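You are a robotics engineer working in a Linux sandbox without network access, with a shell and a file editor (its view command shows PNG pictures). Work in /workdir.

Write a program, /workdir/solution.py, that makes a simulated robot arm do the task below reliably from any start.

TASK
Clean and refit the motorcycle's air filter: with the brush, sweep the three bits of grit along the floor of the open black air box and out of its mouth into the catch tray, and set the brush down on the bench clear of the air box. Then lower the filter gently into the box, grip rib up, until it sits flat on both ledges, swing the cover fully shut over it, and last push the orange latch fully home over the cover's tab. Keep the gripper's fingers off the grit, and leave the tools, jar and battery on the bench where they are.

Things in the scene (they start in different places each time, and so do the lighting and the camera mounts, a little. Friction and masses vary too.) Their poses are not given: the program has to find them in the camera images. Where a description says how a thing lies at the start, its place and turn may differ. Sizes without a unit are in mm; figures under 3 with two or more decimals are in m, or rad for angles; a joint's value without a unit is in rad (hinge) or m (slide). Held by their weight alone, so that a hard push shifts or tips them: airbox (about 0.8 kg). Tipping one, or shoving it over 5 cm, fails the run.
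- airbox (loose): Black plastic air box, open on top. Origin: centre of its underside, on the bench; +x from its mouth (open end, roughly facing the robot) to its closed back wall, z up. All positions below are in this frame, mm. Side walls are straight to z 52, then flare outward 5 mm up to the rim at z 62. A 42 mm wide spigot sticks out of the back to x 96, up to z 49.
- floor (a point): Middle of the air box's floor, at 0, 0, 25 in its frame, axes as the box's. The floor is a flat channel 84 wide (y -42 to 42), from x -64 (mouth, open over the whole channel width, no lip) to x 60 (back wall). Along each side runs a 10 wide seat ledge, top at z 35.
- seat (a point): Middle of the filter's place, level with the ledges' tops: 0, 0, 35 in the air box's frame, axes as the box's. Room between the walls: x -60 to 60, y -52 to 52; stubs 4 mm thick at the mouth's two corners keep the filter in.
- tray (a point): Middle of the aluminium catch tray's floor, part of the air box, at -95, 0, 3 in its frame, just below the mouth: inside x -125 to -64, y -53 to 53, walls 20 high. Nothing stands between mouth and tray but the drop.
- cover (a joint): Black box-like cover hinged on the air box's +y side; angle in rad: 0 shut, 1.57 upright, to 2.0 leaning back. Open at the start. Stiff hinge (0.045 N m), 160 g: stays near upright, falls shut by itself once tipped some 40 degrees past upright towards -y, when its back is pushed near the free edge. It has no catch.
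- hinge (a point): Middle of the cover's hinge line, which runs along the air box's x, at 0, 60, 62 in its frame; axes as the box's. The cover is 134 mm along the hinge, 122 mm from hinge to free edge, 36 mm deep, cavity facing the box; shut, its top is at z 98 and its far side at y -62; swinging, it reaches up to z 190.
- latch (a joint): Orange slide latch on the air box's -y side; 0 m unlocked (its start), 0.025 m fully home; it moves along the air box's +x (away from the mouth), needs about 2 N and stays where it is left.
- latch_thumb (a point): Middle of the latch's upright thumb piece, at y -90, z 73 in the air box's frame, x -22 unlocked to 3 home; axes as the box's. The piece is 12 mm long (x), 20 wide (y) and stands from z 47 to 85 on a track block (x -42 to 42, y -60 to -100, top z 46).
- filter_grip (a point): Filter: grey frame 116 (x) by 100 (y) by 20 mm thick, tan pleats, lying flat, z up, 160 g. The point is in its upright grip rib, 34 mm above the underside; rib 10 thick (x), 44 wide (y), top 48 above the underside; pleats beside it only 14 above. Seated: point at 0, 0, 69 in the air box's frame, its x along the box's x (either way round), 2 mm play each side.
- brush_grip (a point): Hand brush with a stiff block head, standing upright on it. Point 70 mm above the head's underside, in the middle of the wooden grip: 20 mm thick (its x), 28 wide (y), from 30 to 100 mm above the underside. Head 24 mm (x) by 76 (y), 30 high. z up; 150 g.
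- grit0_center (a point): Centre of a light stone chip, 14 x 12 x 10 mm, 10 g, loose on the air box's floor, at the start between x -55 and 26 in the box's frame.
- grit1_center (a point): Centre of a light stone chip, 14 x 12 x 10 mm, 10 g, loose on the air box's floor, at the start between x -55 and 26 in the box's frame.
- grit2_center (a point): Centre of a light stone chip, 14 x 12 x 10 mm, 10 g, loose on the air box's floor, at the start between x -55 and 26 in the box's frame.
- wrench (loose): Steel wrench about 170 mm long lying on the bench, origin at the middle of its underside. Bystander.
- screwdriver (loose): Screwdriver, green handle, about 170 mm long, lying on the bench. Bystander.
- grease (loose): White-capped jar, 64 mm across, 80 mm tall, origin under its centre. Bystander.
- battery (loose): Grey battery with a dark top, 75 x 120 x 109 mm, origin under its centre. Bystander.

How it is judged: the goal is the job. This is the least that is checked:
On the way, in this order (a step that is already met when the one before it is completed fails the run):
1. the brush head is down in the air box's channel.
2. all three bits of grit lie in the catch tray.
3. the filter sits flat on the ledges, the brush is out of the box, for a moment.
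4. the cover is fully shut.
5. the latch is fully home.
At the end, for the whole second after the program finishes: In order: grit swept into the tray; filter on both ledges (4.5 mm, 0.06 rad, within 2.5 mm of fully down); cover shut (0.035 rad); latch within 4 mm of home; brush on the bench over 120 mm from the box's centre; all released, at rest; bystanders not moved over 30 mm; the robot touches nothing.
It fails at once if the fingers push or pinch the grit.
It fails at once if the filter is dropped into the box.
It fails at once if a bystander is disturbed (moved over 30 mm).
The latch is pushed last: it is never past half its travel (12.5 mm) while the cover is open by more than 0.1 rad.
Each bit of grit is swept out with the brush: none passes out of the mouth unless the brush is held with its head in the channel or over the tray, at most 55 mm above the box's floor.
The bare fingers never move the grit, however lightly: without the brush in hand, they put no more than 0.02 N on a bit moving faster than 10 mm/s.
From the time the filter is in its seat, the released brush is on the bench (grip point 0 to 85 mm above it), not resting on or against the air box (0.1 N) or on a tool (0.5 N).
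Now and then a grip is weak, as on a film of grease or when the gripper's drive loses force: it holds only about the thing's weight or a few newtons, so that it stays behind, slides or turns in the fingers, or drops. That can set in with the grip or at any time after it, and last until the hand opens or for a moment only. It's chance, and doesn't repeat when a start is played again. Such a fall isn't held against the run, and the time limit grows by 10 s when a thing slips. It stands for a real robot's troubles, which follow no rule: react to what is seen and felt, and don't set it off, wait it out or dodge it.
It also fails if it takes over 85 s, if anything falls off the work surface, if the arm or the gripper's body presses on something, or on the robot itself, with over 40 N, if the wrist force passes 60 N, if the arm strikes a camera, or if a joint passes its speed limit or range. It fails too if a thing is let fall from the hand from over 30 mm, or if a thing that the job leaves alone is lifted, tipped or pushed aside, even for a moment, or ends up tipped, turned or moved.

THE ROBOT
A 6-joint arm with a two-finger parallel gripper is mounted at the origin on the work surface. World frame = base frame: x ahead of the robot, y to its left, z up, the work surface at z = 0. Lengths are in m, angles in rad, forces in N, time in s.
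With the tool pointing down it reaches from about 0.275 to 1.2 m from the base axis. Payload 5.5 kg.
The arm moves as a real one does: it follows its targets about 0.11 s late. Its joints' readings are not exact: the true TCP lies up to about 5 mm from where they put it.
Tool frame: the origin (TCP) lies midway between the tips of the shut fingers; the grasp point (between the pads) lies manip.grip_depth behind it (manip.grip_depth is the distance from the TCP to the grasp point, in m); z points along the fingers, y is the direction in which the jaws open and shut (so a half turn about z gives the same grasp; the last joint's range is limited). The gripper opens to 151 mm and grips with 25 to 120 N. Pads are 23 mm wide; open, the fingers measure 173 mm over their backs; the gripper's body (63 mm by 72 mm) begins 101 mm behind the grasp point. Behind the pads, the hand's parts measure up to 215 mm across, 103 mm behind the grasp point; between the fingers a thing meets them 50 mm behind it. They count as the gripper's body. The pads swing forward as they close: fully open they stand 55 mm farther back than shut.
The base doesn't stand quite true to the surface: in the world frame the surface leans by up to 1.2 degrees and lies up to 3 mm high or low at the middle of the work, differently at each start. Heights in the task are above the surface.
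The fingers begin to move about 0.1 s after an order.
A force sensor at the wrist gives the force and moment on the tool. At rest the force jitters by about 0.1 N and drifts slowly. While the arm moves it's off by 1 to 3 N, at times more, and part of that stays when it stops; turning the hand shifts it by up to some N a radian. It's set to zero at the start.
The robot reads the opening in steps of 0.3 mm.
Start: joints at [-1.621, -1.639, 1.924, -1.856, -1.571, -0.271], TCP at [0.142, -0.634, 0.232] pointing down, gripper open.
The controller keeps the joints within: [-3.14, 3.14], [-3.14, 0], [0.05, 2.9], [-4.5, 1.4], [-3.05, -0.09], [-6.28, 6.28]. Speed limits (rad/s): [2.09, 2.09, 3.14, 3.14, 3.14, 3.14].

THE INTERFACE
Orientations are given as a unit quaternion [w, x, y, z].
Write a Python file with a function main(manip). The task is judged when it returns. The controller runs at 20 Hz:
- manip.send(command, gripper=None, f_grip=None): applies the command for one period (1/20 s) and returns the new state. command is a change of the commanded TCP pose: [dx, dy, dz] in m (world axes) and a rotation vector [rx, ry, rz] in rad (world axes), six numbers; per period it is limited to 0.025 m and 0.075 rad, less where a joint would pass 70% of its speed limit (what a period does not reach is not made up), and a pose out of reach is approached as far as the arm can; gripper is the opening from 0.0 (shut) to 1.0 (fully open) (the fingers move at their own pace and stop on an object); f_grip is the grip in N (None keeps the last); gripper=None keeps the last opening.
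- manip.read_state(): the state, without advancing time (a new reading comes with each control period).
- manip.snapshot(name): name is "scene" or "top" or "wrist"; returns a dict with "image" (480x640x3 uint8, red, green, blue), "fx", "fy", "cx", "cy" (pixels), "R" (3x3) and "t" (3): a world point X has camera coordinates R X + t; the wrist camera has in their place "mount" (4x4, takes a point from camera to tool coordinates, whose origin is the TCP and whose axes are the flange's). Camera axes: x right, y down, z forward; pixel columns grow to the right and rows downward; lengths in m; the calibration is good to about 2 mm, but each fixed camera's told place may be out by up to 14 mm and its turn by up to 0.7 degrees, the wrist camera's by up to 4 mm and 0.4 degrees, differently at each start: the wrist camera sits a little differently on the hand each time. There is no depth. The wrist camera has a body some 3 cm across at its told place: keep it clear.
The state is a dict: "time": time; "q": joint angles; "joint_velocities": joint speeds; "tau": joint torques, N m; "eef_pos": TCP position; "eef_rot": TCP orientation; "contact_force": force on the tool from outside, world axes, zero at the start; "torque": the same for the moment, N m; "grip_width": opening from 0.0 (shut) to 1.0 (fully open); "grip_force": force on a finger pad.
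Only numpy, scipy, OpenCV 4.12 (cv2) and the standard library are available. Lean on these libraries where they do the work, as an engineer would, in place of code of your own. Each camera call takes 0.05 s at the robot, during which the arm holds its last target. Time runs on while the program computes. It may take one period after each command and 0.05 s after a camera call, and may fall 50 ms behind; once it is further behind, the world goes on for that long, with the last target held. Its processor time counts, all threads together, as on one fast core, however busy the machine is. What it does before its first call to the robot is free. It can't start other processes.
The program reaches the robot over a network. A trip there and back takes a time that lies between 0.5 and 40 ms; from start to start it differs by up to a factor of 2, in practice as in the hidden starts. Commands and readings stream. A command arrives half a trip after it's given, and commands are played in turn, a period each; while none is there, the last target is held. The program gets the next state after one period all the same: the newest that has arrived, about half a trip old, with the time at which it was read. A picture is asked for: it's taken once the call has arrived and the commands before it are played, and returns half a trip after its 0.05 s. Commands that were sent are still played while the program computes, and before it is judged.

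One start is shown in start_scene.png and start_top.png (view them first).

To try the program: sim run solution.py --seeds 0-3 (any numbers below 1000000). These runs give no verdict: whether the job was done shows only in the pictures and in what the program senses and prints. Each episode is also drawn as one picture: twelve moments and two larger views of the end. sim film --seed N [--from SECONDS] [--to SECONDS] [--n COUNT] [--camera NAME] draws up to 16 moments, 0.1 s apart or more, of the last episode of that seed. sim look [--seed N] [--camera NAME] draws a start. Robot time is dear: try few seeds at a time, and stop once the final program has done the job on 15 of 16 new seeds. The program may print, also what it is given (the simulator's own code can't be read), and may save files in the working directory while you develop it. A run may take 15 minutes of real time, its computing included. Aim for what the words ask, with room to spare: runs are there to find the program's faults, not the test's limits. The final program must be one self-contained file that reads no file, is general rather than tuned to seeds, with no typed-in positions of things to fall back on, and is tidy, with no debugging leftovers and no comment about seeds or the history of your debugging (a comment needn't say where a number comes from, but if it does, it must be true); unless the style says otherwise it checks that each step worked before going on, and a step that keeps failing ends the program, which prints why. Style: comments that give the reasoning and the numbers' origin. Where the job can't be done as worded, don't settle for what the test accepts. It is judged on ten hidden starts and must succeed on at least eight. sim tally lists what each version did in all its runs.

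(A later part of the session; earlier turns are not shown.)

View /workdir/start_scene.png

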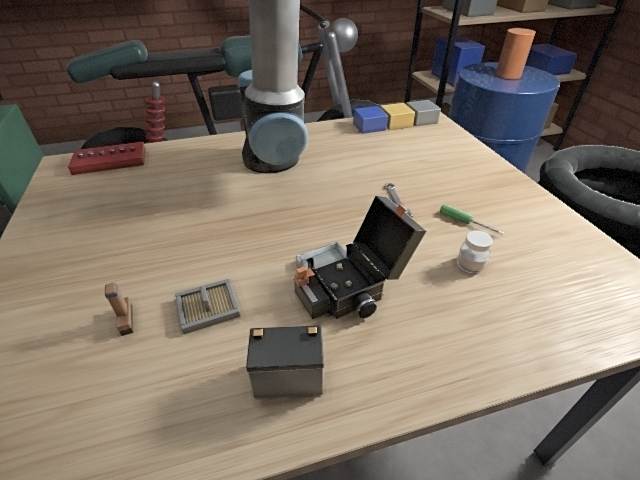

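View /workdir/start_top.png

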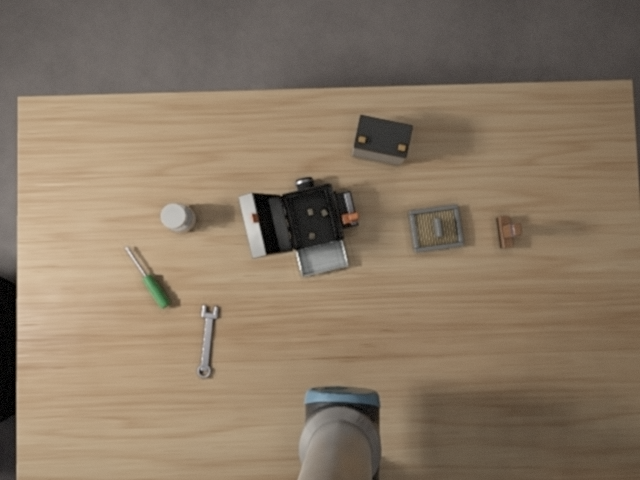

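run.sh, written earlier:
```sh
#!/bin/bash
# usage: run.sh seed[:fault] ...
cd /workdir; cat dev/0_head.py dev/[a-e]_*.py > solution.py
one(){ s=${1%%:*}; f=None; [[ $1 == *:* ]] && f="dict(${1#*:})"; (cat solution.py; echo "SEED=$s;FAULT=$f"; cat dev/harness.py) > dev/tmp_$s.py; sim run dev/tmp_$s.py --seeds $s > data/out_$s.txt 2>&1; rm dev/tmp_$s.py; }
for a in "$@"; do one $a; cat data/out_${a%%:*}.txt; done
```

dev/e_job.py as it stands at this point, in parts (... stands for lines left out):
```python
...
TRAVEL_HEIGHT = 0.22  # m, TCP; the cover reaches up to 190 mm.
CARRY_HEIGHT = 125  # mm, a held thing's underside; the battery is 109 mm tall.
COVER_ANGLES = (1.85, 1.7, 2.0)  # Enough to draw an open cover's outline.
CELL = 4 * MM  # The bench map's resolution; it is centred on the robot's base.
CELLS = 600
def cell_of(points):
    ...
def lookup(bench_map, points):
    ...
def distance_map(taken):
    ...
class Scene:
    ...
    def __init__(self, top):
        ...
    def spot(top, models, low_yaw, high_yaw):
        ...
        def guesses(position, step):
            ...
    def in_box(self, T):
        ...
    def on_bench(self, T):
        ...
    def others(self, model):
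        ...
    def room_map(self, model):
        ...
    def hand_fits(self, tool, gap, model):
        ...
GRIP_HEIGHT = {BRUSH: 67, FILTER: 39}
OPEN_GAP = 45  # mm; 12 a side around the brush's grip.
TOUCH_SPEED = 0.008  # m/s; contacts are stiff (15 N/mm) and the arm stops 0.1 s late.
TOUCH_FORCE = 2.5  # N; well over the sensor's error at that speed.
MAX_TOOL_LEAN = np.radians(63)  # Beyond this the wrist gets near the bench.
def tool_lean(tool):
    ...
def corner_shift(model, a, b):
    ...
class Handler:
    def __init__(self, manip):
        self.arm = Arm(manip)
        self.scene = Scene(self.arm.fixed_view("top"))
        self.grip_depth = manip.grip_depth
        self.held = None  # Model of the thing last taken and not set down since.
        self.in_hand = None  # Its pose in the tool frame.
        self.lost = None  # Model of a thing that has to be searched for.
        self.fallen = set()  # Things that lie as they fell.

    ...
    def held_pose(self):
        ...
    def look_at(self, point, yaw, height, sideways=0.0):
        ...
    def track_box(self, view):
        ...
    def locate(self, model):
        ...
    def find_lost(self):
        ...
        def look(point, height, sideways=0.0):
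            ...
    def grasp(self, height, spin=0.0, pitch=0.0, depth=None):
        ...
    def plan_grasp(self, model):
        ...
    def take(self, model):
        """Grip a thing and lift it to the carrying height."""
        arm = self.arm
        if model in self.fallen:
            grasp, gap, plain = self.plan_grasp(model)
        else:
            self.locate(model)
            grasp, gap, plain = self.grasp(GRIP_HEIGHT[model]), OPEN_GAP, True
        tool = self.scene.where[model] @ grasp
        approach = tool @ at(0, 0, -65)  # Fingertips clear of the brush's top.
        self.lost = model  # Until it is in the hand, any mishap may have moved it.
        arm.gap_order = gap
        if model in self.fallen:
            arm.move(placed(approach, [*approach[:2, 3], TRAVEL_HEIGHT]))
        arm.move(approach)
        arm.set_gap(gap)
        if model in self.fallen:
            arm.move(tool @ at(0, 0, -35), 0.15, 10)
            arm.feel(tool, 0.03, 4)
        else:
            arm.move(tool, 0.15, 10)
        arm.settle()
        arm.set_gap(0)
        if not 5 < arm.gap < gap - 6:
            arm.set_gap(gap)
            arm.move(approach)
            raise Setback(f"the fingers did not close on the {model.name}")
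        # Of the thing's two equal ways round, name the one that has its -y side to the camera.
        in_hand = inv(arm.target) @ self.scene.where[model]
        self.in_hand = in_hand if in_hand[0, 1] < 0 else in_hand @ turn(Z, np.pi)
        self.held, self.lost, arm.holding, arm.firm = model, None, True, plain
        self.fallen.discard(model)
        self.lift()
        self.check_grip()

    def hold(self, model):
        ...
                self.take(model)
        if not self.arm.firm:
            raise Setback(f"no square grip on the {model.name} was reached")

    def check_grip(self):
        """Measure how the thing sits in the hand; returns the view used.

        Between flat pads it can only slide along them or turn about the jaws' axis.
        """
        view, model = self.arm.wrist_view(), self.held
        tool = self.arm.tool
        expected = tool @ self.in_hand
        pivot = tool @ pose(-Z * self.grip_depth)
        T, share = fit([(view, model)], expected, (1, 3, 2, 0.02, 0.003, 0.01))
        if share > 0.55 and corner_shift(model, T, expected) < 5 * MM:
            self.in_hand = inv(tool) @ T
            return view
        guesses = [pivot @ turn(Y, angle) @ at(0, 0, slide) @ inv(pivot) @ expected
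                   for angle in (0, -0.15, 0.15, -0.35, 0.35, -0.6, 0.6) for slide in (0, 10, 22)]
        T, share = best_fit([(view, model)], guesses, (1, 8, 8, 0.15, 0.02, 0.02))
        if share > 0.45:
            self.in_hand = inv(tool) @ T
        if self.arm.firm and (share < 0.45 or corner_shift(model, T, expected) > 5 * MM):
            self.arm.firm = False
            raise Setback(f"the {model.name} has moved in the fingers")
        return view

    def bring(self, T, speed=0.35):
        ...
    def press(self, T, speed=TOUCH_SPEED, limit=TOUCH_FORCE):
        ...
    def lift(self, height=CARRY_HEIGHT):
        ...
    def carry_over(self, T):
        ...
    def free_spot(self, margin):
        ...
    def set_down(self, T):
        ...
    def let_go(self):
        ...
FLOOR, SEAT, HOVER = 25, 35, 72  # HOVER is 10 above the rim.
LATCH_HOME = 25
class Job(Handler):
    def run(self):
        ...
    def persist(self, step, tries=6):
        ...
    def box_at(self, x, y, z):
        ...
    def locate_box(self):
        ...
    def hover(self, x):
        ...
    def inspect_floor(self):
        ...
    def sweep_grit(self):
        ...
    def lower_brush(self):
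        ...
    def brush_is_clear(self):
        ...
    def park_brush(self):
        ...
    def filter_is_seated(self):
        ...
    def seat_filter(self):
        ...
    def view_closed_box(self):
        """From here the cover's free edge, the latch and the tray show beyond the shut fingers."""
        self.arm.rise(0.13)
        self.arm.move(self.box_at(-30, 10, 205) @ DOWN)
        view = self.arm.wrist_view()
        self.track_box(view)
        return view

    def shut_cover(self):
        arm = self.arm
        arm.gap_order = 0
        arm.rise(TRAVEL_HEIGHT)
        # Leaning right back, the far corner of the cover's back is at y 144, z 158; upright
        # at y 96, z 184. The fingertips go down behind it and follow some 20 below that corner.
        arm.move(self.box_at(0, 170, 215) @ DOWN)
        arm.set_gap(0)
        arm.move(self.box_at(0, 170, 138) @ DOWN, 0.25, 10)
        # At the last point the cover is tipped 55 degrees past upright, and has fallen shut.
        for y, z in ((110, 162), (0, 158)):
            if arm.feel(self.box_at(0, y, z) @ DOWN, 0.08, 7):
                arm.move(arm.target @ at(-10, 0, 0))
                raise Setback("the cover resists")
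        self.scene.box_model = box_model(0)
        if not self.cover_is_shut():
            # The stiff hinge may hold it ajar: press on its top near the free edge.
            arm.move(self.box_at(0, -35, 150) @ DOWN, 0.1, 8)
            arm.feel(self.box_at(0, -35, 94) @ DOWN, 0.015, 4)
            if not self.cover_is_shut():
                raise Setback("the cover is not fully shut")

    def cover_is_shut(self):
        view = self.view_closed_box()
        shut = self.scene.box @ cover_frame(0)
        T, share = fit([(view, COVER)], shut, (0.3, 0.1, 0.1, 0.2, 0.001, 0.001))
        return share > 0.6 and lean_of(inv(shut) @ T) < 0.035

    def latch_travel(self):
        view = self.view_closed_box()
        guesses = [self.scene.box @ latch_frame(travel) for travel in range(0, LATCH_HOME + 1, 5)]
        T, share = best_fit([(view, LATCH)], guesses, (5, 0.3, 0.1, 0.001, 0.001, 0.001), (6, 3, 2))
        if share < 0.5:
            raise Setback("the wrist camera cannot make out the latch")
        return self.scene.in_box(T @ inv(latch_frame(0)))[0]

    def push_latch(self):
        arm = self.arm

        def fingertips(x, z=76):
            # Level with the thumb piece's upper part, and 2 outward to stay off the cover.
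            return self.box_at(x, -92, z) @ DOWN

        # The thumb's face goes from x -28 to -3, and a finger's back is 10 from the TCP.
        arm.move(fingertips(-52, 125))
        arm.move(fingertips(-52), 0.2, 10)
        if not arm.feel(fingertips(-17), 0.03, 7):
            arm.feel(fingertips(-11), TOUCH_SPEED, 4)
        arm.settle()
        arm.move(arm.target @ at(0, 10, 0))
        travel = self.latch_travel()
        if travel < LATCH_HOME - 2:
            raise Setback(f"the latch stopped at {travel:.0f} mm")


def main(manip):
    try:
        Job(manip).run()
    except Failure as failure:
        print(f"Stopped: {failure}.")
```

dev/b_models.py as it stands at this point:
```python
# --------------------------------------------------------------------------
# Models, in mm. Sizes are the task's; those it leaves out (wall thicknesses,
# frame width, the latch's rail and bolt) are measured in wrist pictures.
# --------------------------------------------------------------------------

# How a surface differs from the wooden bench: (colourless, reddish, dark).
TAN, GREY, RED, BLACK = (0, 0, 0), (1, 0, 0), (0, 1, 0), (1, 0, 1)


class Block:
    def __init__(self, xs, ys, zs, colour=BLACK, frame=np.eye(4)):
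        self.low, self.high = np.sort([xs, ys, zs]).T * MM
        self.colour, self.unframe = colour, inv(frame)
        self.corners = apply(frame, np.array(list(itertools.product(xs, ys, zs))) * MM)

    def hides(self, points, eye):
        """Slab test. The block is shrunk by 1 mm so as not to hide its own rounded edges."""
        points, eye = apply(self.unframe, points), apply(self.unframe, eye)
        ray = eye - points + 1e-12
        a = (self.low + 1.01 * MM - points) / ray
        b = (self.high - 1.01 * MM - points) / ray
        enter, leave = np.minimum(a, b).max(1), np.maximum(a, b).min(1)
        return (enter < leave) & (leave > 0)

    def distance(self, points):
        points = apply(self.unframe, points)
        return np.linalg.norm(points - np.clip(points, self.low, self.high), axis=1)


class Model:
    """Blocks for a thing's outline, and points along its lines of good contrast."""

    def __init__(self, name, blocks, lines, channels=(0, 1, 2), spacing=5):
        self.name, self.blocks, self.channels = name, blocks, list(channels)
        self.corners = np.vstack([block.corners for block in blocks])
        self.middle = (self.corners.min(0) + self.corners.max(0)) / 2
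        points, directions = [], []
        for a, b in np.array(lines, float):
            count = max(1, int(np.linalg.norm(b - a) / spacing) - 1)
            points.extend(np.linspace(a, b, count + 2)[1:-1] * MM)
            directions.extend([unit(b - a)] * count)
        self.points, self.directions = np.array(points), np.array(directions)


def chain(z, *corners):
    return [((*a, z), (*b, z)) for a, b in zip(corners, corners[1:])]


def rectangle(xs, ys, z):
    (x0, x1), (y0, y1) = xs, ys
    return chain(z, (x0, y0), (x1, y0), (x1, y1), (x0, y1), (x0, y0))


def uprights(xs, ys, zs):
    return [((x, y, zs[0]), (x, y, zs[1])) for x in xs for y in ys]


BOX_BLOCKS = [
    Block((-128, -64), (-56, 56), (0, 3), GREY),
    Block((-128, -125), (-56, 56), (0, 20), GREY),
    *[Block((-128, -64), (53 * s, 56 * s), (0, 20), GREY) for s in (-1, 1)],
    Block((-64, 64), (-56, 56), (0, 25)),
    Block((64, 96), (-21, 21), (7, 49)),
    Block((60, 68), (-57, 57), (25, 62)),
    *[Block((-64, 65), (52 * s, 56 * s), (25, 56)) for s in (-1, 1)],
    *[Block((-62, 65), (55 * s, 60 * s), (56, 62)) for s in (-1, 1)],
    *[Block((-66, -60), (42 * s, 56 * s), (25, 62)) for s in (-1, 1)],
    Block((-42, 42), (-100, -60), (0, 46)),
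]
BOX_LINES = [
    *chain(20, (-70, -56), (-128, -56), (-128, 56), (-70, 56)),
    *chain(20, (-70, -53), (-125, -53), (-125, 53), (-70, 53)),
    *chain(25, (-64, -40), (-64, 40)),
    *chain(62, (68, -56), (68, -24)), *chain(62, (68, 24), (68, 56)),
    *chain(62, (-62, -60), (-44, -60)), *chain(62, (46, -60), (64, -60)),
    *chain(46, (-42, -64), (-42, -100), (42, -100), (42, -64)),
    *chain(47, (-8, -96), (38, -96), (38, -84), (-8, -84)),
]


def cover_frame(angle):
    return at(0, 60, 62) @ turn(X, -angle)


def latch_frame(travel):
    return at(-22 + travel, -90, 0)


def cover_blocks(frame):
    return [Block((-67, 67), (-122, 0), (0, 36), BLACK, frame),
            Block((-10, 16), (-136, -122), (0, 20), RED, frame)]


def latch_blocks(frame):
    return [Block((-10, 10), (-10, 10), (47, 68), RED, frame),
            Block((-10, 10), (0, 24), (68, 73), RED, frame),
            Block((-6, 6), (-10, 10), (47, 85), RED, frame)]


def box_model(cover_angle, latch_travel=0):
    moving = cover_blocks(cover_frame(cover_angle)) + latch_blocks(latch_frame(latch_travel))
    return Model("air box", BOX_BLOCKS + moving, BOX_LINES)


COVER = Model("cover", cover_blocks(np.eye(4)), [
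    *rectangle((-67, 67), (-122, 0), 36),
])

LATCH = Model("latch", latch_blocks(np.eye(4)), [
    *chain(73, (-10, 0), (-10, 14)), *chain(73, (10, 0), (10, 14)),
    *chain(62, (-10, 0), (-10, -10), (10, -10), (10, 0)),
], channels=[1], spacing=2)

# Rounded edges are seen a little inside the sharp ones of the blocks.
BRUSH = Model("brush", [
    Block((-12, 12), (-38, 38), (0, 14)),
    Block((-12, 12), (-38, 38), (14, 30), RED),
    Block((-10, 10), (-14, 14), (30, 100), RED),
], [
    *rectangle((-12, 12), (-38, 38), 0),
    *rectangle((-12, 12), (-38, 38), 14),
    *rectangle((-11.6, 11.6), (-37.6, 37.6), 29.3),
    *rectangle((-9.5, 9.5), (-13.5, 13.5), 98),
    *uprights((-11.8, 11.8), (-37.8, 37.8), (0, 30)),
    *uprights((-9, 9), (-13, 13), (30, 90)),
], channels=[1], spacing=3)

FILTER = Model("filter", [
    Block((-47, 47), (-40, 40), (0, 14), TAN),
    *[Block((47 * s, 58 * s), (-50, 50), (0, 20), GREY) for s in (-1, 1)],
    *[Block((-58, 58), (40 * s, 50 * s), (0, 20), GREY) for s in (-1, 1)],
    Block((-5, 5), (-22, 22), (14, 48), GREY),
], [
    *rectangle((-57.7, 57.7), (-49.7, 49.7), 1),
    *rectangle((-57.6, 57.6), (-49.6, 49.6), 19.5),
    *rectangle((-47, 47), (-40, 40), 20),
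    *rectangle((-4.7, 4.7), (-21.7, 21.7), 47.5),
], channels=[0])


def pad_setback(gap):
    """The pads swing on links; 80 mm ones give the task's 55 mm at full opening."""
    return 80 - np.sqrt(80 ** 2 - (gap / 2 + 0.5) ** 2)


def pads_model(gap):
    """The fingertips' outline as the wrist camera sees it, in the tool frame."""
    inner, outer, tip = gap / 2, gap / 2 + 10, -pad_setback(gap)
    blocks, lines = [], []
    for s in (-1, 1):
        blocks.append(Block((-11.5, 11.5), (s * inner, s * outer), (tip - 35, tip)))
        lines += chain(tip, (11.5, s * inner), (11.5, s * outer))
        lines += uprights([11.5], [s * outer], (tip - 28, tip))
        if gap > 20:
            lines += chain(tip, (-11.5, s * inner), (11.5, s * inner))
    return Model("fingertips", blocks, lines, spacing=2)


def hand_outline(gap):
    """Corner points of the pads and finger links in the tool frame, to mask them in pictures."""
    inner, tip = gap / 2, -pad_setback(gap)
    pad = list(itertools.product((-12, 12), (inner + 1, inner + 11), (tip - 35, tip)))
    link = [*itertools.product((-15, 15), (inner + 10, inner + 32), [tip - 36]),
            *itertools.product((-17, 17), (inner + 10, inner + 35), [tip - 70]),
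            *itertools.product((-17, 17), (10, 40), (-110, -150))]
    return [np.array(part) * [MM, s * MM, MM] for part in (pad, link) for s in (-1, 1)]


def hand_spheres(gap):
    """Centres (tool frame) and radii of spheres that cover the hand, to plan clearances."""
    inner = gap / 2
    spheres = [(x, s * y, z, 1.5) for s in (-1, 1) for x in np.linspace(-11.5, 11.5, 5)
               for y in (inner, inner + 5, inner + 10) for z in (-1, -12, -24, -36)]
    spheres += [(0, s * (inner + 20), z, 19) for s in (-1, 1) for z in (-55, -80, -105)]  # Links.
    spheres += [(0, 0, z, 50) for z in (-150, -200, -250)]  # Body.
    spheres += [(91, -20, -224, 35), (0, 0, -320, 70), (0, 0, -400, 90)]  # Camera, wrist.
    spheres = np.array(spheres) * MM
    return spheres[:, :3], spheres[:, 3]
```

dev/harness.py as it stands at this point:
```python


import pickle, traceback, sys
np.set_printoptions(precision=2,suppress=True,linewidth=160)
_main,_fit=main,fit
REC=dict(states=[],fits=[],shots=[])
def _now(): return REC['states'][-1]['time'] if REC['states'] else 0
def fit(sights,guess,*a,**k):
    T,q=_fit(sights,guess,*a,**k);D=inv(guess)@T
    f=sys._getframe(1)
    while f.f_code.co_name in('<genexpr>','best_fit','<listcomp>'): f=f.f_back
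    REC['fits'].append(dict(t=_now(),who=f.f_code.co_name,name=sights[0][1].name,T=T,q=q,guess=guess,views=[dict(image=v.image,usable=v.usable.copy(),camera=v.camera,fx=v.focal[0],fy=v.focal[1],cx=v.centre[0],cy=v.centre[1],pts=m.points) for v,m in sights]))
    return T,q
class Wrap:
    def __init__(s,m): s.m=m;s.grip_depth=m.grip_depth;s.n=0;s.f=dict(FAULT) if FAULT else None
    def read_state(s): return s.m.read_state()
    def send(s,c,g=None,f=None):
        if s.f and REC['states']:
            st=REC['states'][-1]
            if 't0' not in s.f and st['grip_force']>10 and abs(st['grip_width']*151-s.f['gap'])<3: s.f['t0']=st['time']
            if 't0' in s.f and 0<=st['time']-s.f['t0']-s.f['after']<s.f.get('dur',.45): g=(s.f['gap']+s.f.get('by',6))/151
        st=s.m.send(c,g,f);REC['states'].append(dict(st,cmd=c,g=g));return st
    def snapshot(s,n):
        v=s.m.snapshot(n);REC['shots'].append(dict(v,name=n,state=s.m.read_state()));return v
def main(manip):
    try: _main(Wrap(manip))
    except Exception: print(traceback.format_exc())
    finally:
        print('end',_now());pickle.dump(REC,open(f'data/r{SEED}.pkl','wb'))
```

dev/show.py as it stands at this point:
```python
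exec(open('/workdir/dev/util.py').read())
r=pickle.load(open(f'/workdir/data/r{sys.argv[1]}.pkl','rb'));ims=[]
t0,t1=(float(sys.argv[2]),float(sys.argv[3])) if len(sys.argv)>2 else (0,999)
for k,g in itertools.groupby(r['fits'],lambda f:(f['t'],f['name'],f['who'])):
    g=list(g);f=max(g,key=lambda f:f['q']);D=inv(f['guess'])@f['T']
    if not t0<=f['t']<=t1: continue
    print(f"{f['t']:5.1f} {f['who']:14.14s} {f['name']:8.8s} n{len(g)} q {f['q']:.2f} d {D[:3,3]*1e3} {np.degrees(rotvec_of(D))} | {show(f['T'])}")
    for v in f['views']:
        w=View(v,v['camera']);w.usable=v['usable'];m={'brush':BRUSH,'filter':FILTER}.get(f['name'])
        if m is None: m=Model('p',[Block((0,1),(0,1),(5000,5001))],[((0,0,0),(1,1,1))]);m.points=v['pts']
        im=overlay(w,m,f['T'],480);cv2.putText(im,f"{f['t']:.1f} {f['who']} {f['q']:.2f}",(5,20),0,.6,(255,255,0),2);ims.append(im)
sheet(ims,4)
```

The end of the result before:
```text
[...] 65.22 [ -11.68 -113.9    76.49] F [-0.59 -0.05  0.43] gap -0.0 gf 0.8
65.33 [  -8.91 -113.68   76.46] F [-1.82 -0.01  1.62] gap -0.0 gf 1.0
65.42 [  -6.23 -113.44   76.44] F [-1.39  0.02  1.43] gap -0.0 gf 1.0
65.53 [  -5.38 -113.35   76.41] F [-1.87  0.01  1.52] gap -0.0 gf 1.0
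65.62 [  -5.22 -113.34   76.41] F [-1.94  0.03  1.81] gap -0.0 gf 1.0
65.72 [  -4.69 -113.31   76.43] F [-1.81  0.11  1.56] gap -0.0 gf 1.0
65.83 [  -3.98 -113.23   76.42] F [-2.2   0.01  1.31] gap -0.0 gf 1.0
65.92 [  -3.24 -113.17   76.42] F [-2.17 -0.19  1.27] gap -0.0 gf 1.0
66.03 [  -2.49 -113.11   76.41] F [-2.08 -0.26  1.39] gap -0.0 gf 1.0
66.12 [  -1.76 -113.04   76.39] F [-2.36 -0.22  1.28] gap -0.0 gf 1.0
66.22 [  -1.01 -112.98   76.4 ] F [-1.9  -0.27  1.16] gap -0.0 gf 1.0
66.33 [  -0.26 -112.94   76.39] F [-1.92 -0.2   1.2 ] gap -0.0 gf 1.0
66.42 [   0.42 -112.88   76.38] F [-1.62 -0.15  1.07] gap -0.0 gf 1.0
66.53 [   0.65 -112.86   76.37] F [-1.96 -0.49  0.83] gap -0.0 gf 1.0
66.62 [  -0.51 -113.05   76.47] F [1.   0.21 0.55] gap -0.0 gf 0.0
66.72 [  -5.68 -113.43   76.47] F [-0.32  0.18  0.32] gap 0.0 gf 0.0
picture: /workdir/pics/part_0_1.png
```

```bash
cd /workdir; python3 - <<'E'
def sub(f,a,b,new):
    s=open(f).read();i=s.index(a);j=s.index(b,i);open(f,'w').write(s[:i]+new+s[j:])
def rep(f,a,b):
    s=open(f).read();assert a in s,a;open(f,'w').write(s.replace(a,b))
sub('dev/d_robot.py','    def feel(','    def rise','''    def follow(self, path, limit):
        """Go through the poses, one a period; stop and return True if the force changes by limit.

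        The sensor's offset wanders with every move, so it is taken afresh here.
        """
        self.settle()
        before = self.force
        for target in path:
            self.step(target)
            if np.linalg.norm(self.force - before) > limit:
                self.give_way()
                return True
        return False

    def feel(self, goal, speed, limit):
        """Creep straight towards the goal; returns whether something was met."""
        start, end = to_coordinates(self.target), to_coordinates(goal)
        count = int(np.linalg.norm((end - start)[:3]) / speed / PERIOD)
        return self.follow(map(from_coordinates, np.linspace(start, end, count + 2)[1:]), limit)

''')
J='dev/e_job.py'
sub(J,'    def shut_cover','    def latch_travel','''    def behind_cover(self, angle):
        """Tool pose with the shut fingers against the cover's back, near its free edge.

        Leaning back, the cover's corner meets the fingers' side 20 above the tips; past
        upright, the tips meet its back 20 below that corner. Going round with that point
        avoids rubbing, which would take several times the 1 N needed and shove the box.
        """
        frame = cover_frame(angle)
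        touch = frame @ at(0, -102, 36) if angle < np.pi / 2 else at(0, 0, -20) @ frame @ at(0, -122, 36)
        return self.scene.box @ pose(touch[:3, 3]) @ at(0, 11.5, 0) @ DOWN

    def shut_cover(self):
        arm = self.arm
        start = self.behind_cover(2.15)  # A little beyond the 2.0 at which the cover stops.
        arm.gap_order = 0
        arm.rise(TRAVEL_HEIGHT)
        arm.move(placed(start, [*start[:2, 3], TRAVEL_HEIGHT]))
        arm.set_gap(0)
        arm.move(start, 0.25, 10)
        # The cover falls ahead of the fingers from about 0.9; they follow in case it lingers.
        resisted = arm.follow(map(self.behind_cover, np.linspace(2.15, 0.1, 62)), 6)
        if resisted:
            arm.move(arm.target @ at(-15, 0, 0))
        self.scene.box_model = box_model(0)
        view = self.view_closed_box()
        shut = self.scene.box @ cover_frame(0)
        T, share = fit([(view, COVER)], shut, (0.3, 0.1, 0.1, 0.2, 0.001, 0.001))
        if share < 0.6 or lean_of(inv(shut) @ T) > 0.035:
            raise Setback("the cover resists" if resisted else "the cover is not fully shut")

''')
sub(J,'    def push_latch','def main','''    def push_latch(self):
        """Push the latch home by its thumb piece.

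        A bare 2 N push this far off centre turns the loose box. Pinching the thumb piece
        keeps the box from turning, and bearing down on it keeps it from sliding.
        """
        arm = self.arm

        def on_thumb(travel, z=77):  # The fingertips take the top 8 of it, clear of the bolt.
            return self.scene.box @ latch_frame(travel) @ at(0, -1, z) @ DOWN

        start = self.latch_travel()
        arm.gap_order = 28
        arm.move(on_thumb(start, 120))
        arm.move(on_thumb(start), 0.12, 10)
        arm.settle()
        unloaded = arm.force
        arm.set_gap(0)
        z = 77
        # 15 mm/s, to 1 past home. Contacts give 15 N/mm, so each period makes up a
        # seventh of the error in the 6 N load, slow enough for the arm's lag.
        for travel in np.r_[np.full(6, start), np.arange(start, LATCH_HOME + 1.5, 0.75)]:
            load = arm.force - unloaded
            if np.linalg.norm(load) > 25:
                break
            z += 0.01 * (load[2] - 6)
            arm.step(on_thumb(travel, z))
        arm.settle()
        arm.set_gap(28)
        travel = self.latch_travel()
        if travel < LATCH_HOME - 2:
            raise Setback(f"the latch stopped at {travel:.0f} mm")


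''')
rep(J,'''        self.arm.rise(0.13)
        self.arm.move(self.box_at(-30, 10, 205) @ DOWN)''','''        self.arm.rise(0.14)
        self.arm.move(self.box_at(-30, 10, 210) @ DOWN)''')
sub(J,'        Between flat pads','    def bring','''        Between flat pads it can only slide along them or turn about the jaws' axis. One view
        tells those apart poorly, so they are believed only if they explain it clearly better.
        """
        view, model, tool = self.arm.wrist_view(), self.held, self.arm.tool
        expected = tool @ self.as_taken
        T, share = fit([(view, model)], expected, (0.7, 1.5, 0.15, 0.002, 0.001, 0.004))
        moved = share < 0.45 or corner_shift(model, T, expected) > 5 * MM
        if share < 0.7 or moved:
            pivot = tool @ pose(-Z * self.grip_depth)
            guesses = [pivot @ turn(Y, angle) @ at(0, 0, slide) @ inv(pivot) @ expected
                       for angle in (0, -0.15, 0.15, -0.35, 0.35, -0.6, 0.6) for slide in (0, 10, 22)]
            other, other_share = best_fit([(view, model)], guesses, (1, 8, 8, 0.15, 0.01, 0.01))
            if other_share > max(share + 0.18, 0.5) and corner_shift(model, other, T) > 5 * MM:
                T, moved = other, True
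                self.as_taken = inv(tool) @ T
        self.in_hand = inv(tool) @ T
        if moved and self.arm.firm:
            self.arm.firm = False
            raise Setback(f"the {model.name} has moved in the fingers")
        return view

''')
rep(J,'self.in_hand = in_hand if','self.in_hand = self.as_taken = in_hand if')
rep(J,"        self.in_hand = None  # Its pose in the tool frame.\n","        self.as_taken = None  # Its pose in the tool frame as the fingers closed,\n        self.in_hand = None  # and as last measured.\n")
rep('dev/b_models.py','Block((-10, 16), (-136, -122), (0, 20), RED','Block((0, 22), (-141, -122), (0, 5), RED')
rep('dev/b_models.py','''    *chain(73, (-10, 0), (-10, 14)), *chain(73, (10, 0), (10, 14)),
    *chain(62, (-10, 0), (-10, -10), (10, -10), (10, 0)),''','''    *chain(71, (-10, 0), (-10, 22)), *chain(71, (10, 0), (10, 10)),
    *chain(65, (-10, -10), (-10, 2)), *chain(65, (10, -10), (10, 2)),''')
rep('dev/b_models.py','(47, 68), RED','(47, 65), RED');rep('dev/b_models.py','(68, 73), RED','(67, 71), RED')
rep('dev/harness.py',"        print('end',_now());","""        F=np.array([np.linalg.norm(s['contact_force']) for s in REC['states']])
        print('peaks',[(round(REC['states'][i]['time'],1),round(F[i])) for i in range(len(F)) if F[i]>8 and F[i]==F[max(0,i-10):i+10].max()])
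        B=[f['T'] for f in REC['fits'] if f['name']=='air box' and f['q']>.7]
        if B: D=inv(B[0])@B[-1];print('box moved',D[:3,3]*1e3,round(np.degrees(yaw_of(D)),1))
        print('end',_now());""")
E
cat > dev/ed.py <<'E'
def sub(f,a,b,new):
    s=open(f).read();i=s.index(a);j=s.index(b,i);open(f,'w').write(s[:i]+new+s[j:])
def rep(f,a,b):
    s=open(f).read();assert a in s,a;open(f,'w').write(s.replace(a,b))
G,M,V,R,J=['/workdir/dev/'+n+'.py' for n in ('a_geom','b_models','c_vision','d_robot','e_job')]
E
dev/run.sh 2 3 5; python3 dev/show.py 2;python3 dev/show.py 3; python3 dev/show.py 5; ls pics | grep film
```

```text
seed 2: ran (44.57 s, 1.55 s of it while the program computed)
  peaks (forces smoothed over 0.04 s; joint_speed as a share of its limit): {'wrist_N': 47.42, 'joint_speed': 0.47}
  printed:
      4.8 s  locate box: done
     17.8 s  sweep grit: the brush did not meet the floor where it should, so may have slid
     29.2 s  sweep grit: the brush did not meet the floor where it should, so may have slid
     29.7 s  sweep grit: the hand met something on its way
     29.8 s  sweep grit: the hand met something on its way
     35.2 s  sweep grit: the brush has moved in the fingers
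     42.9 s  sweep grit: the brush has moved in the fingers
    Stopped: sweep grit failed 6 times, last because the brush has moved in the fingers.
    peaks [(8.8, 22), (19.7, 8), (23.7, 26), (26.9, 17), (27.6, 17), (28.3, 19), (29.0, 20), (29.7, 58), (30.6, 29), (34.4, 26), (37.7, 24), (41.8, 22)]
    box moved [1.33 0.37 0.33] -0.1
    end 42.8667
seed 2 drawn, picture: /workdir/pics/film_6_2.png
1 run
seed 3: stopped at 62.26 s: the program stopped with an error, or used up its computing time (62.26 s, 2.48 s of it while the program computed)
  peaks (forces smoothed over 0.04 s; joint_speed as a share of its limit): {'wrist_N': 24.11, 'joint_speed': 0.41}
  printed:
    Traceback (most recent call last):
      File "/workdir/dev/tmp_3.py", line 1297, in main
        print('end',_now());pickle.dump(REC,open(f'data/r{SEED}.pkl','wb'))
                            ~~~~~~~~~~~^^^^^^^^^^^^^^^^^^^^^^^^^^^^^^^^^^^^
    OSError: [Errno 27] File too large
      4.5 s  locate box: done
     19.4 s  sweep grit: the brush has moved in the fingers
     27.9 s  sweep grit: the brush has moved in the fingers
     35.8 s  sweep grit: the brush has moved in the fingers
     44.6 s  sweep grit: the brush has moved in the fingers
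     53.0 s  sweep grit: the brush has moved in the fingers
     62.2 s  sweep grit: the brush has moved in the fingers
    Stopped: sweep grit failed 6 times, last because the brush has moved in the fingers.
    peaks [(9.0, 13), (15.9, 12), (22.1, 26), (26.1, 10), (30.5, 28), (34.6, 11), (38.5, 10), (42.5, 14), (47.2, 26), (51.2, 10), (56.2, 23), (60.4, 10)]
    box moved [ 0.01  0.42 -0.09] 0.0
    end 62.175
seed 3 drawn, picture: /workdir/pics/film_7_3.png
1 run
seed 5: ran (57.65 s, 1.1 s of it while the program computed)
  peaks (forces smoothed over 0.04 s; joint_speed as a share of its limit): {'wrist_N': 12.79, 'joint_speed': 0.53}
  printed:
      5.2 s  locate box: done
     19.3 s  sweep grit: done
     23.7 s  park brush: done
     28.4 s  seat filter: the grip went weak
     44.0 s  seat filter: done
     50.1 s  shut cover: done
     56.1 s  push latch: done
    peaks [(15.7, 13), (21.7, 11), (41.8, 10), (52.2, 10), (52.9, 10), (54.7, 10)]
    box moved [1.05 2.44 5.35] -0.7
    end 56.1417
seed 5 drawn, picture: /workdir/pics/film_8_5.png
1 run
  1.7 calibrate_came fingerti n4 q 0.96 d [-1.57  3.06 -1.58] [-0.02 -0.    0.12] | [-4.07  0.56 -1.58] yaw 0.12 tilt [-0.    0.02]
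  4.8 locate_box     air box  n3 q 0.99 d [0.66 2.84 1.03] [ 0.75 -0.1   0.62] | [614.74   8.06   1.03] yaw -14.28 tilt [-0.29 -0.7 ]
  6.7 locate         brush    n1 q 0.87 d [-0.04  0.55 -0.36] [0.14 0.23 0.08] | [ 419.27 -393.2    -5.05] yaw 20.87 tilt [-0.02 -0.75]
 10.0 check_grip     brush    n1 q 0.77 d [-0.04  1.16 -0.  ] [-0.02  0.01  0.08] | [ 418.19 -393.63  120.23] yaw 20.95 tilt [-0.02 -0.72]
 12.9 check_grip     brush    n1 q 0.76 d [ 0.18  0.72 -0.01] [0.02 0.01 0.13] | [660.05  -4.89  72.85] yaw -14.23 tilt [-0.26 -0.75]
 12.9 track_box      air box  n1 q 0.91 d [0.35 0.5  0.2 ] [0.01 0.03 0.09] | [615.21   8.46   1.24] yaw -14.19 tilt [-0.26 -0.71]
 21.6 locate         brush    n1 q 0.70 d [-0.74  3.   -0.25] [ 0.07  0.68 -1.57] | [724.19 -52.6   29.93] yaw -18.20 tilt [ 0.41 -0.99]
 24.8 check_grip     brush    n1 q 0.71 d [ 0.51  0.49 -0.02] [0.03 0.01 0.01] | [724.37 -53.49 126.07] yaw -18.19 tilt [ 0.41 -1.02]
 25.9 check_grip     brush    n22 q 0.86 d [ -0.24   1.6  -12.3 ] [-0.39  0.44  0.8 ] | [659.98  -2.41  50.75] yaw -13.40 tilt [ 0.3  -0.42]
 25.9 track_box      air box  n1 q 0.92 d [ 0.97 -0.13  0.13] [ 0.    0.02 -0.21] | [616.12   8.09   1.37] yaw -14.39 tilt [-0.24 -0.72]
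 32.3 locate         brush    n1 q 0.72 d [-0.32  1.77 -0.41] [ 0.33 -0.86  1.94] | [664.6   -6.42  55.27] yaw -22.29 tilt [-1.17 -0.68]
 35.2 check_grip     brush    n22 q 0.74 d [-1.12  0.88 13.09] [0.86 0.51 0.46] | [673.56  17.99 123.22] yaw -21.67 tilt [ -8.38 -19.74]
 39.7 locate         brush    n1 q 0.70 d [-0.25  1.09 -0.93] [ 0.33  0.2  -0.9 ] | [723.47 -79.58  28.44] yaw -22.72 tilt [-0.2  -1.08]
 42.9 check_grip     brush    n22 q 0.83 d [-0.05 -6.83  4.85] [-1.54  1.24 -0.06] | [725.31 -75.09 108.78] yaw -22.59 tilt [-1.77 -8.04]
  1.7 calibrate_came fingerti n4 q 0.96 d [-0.77 -1.57 -1.03] [0.01 0.   0.  ] | [ 1.73  0.93 -1.03] yaw 0.00 tilt [ 0.   -0.01]
  5.2 locate_box     air box  n3 q 0.97 d [ 0.68  2.87 -4.33] [ 0.81 -0.24  0.25] | [573.61 169.61   2.67] yaw -7.77 tilt [-0.35 -0.77]
  6.7 locate         brush    n1 q 0.81 d [ 0.31  2.08 -1.1 ] [0.27 0.31 0.88] | [ 515.6  -132.96   -2.8 ] yaw 7.59 tilt [-0.01 -1.  ]
 10.2 check_grip     brush    n22 q 0.77 d [-0.58 -3.59 12.1 ] [-0.44  1.66  0.12] | [ 513.67 -130.36  135.71] yaw 7.98 tilt [ 2.7  -8.81]
 12.7 check_grip     brush    n1 q 0.74 d [0.29 0.02 0.  ] [-0.05  0.03 -0.  ] | [615.02 162.74  74.65] yaw -7.78 tilt [-0.3  -0.72]
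 12.7 track_box      air box  n1 q 0.95 d [0.22 0.75 0.11] [0.01 0.02 0.15] | [573.93 170.32   2.79] yaw -7.63 tilt [-0.33 -0.78]
 19.3 check_grip     brush    n1 q 0.76 d [ 0.03  0.2  -0.  ] [0.   0.01 0.05] | [434.24 187.45 127.18] yaw -7.57 tilt [-0.36 -0.83]
 19.3 track_box      air box  n1 q 0.94 d [-0.36 -0.94 -0.16] [ 0.01 -0.   -0.19] | [573.45 169.44   2.61] yaw -7.81 tilt [-0.34 -0.78]
 23.7 locate         brush    n1 q 0.97 d [-0.09  1.12 -0.36] [ 0.03  0.04 -0.18] | [369.89 157.19   0.91] yaw -7.75 tilt [-0.3  -0.82]
 25.8 locate         filter   n1 q 0.91 d [-1.37 -0.29 -2.61] [-0.14  0.13  0.75] | [ 548.84 -335.03   -6.97] yaw -41.74 tilt [-0.15 -0.76]
 32.7 locate         filter   n1 q 0.86 d [-1.11  0.14 -2.64] [-0.08  0.07 -0.16] | [ 548.18 -334.18   -7.04] yaw -41.90 tilt [-0.23 -0.77]
 36.3 check_grip     filter   n1 q 0.93 d [-0.05 -0.92 -0.  ] [ 0.06  0.   -0.07] | [ 546.7  -336.49  120.56] yaw -41.98 tilt [-0.26 -0.82]
 39.4 check_grip     filter   n1 q 0.86 d [ 0.15 -0.73 -0.  ] [-0.03  0.   -0.23] | [572.95 168.62  74.35] yaw -7.97 tilt [-0.29 -0.69]
 39.4 track_box      air box  n1 q 0.98 d [ 0.17  0.77 -0.07] [0.01 0.01 0.08] | [573.72 170.17   2.55] yaw -7.73 tilt [-0.33 -0.79]
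 41.9 check_grip     filter   n1 q 0.76 d [ 0.04 -0.32 -0.06] [ 0.01  0.   -0.17] | [573.83 170.13  37.12] yaw -7.68 tilt [-0.38 -0.84]
 44.0 track_box      air box  n1 q 0.99 d [-0.04 -0.3  -0.01] [-0.   -0.   -0.01] | [573.64 169.88   2.53] yaw -7.73 tilt [-0.33 -0.79]
 44.0 seat_filter    filter   n1 q 0.96 d [-0.82 -0.69  1.24] [-0.75  1.68  0.21] | [572.52 168.8   38.76] yaw -7.51 tilt [ 1.43 -0.27]
 50.1 track_box      air box  n1 q 0.98 d [ 0.11 -0.09  0.08] [-0.    0.01 -0.12] | [573.73 169.77   2.62] yaw -7.85 tilt [-0.33 -0.79]
 50.1 shut_cover     cover    n1 q 1.00 d [ 0.11  0.03 -0.04] [0.59 0.01 0.01] | [581.68 228.37  65.44] yaw -7.84 tilt [-0.4  -1.38]
 50.5 track_box      air box  n1 q 0.98 d [-0.08  0.13  0.03] [-0.    0.    0.06] | [573.67 169.91   2.65] yaw -7.79 tilt [-0.32 -0.79]
 50.5 latch_travel   latch    n6 q 1.00 d [0.34 0.   0.  ] [-0.  0. -0.] | [540.    83.69   1.27] yaw -7.79 tilt [-0.32 -0.79]
 56.1 track_box      air box  n1 q 0.91 d [-0.03 -0.24  0.02] [-0.    0.   -0.01] | [573.61 169.68   2.66] yaw -7.81 tilt [-0.32 -0.79]
 56.1 latch_travel   latch    n6 q 1.00 d [ 0.15 -0.    0.  ] [-0. -0. -0.] | [564.51  80.09   1.38] yaw -7.81 tilt [-0.32 -0.79]
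film_1_0.png
film_2_0.png
film_3_0.png
film_4_0.png
film_5_1.png
film_6_2.png
film_7_3.png
film_8_5.png
Traceback (most recent call last):
  File "/workdir/dev/show.py", line 2, in <module>
    r=pickle.load(open(f'/workdir/data/r{sys.argv[1]}.pkl','rb'));ims=[]
_pickle.UnpicklingError: pickle data was truncated
```

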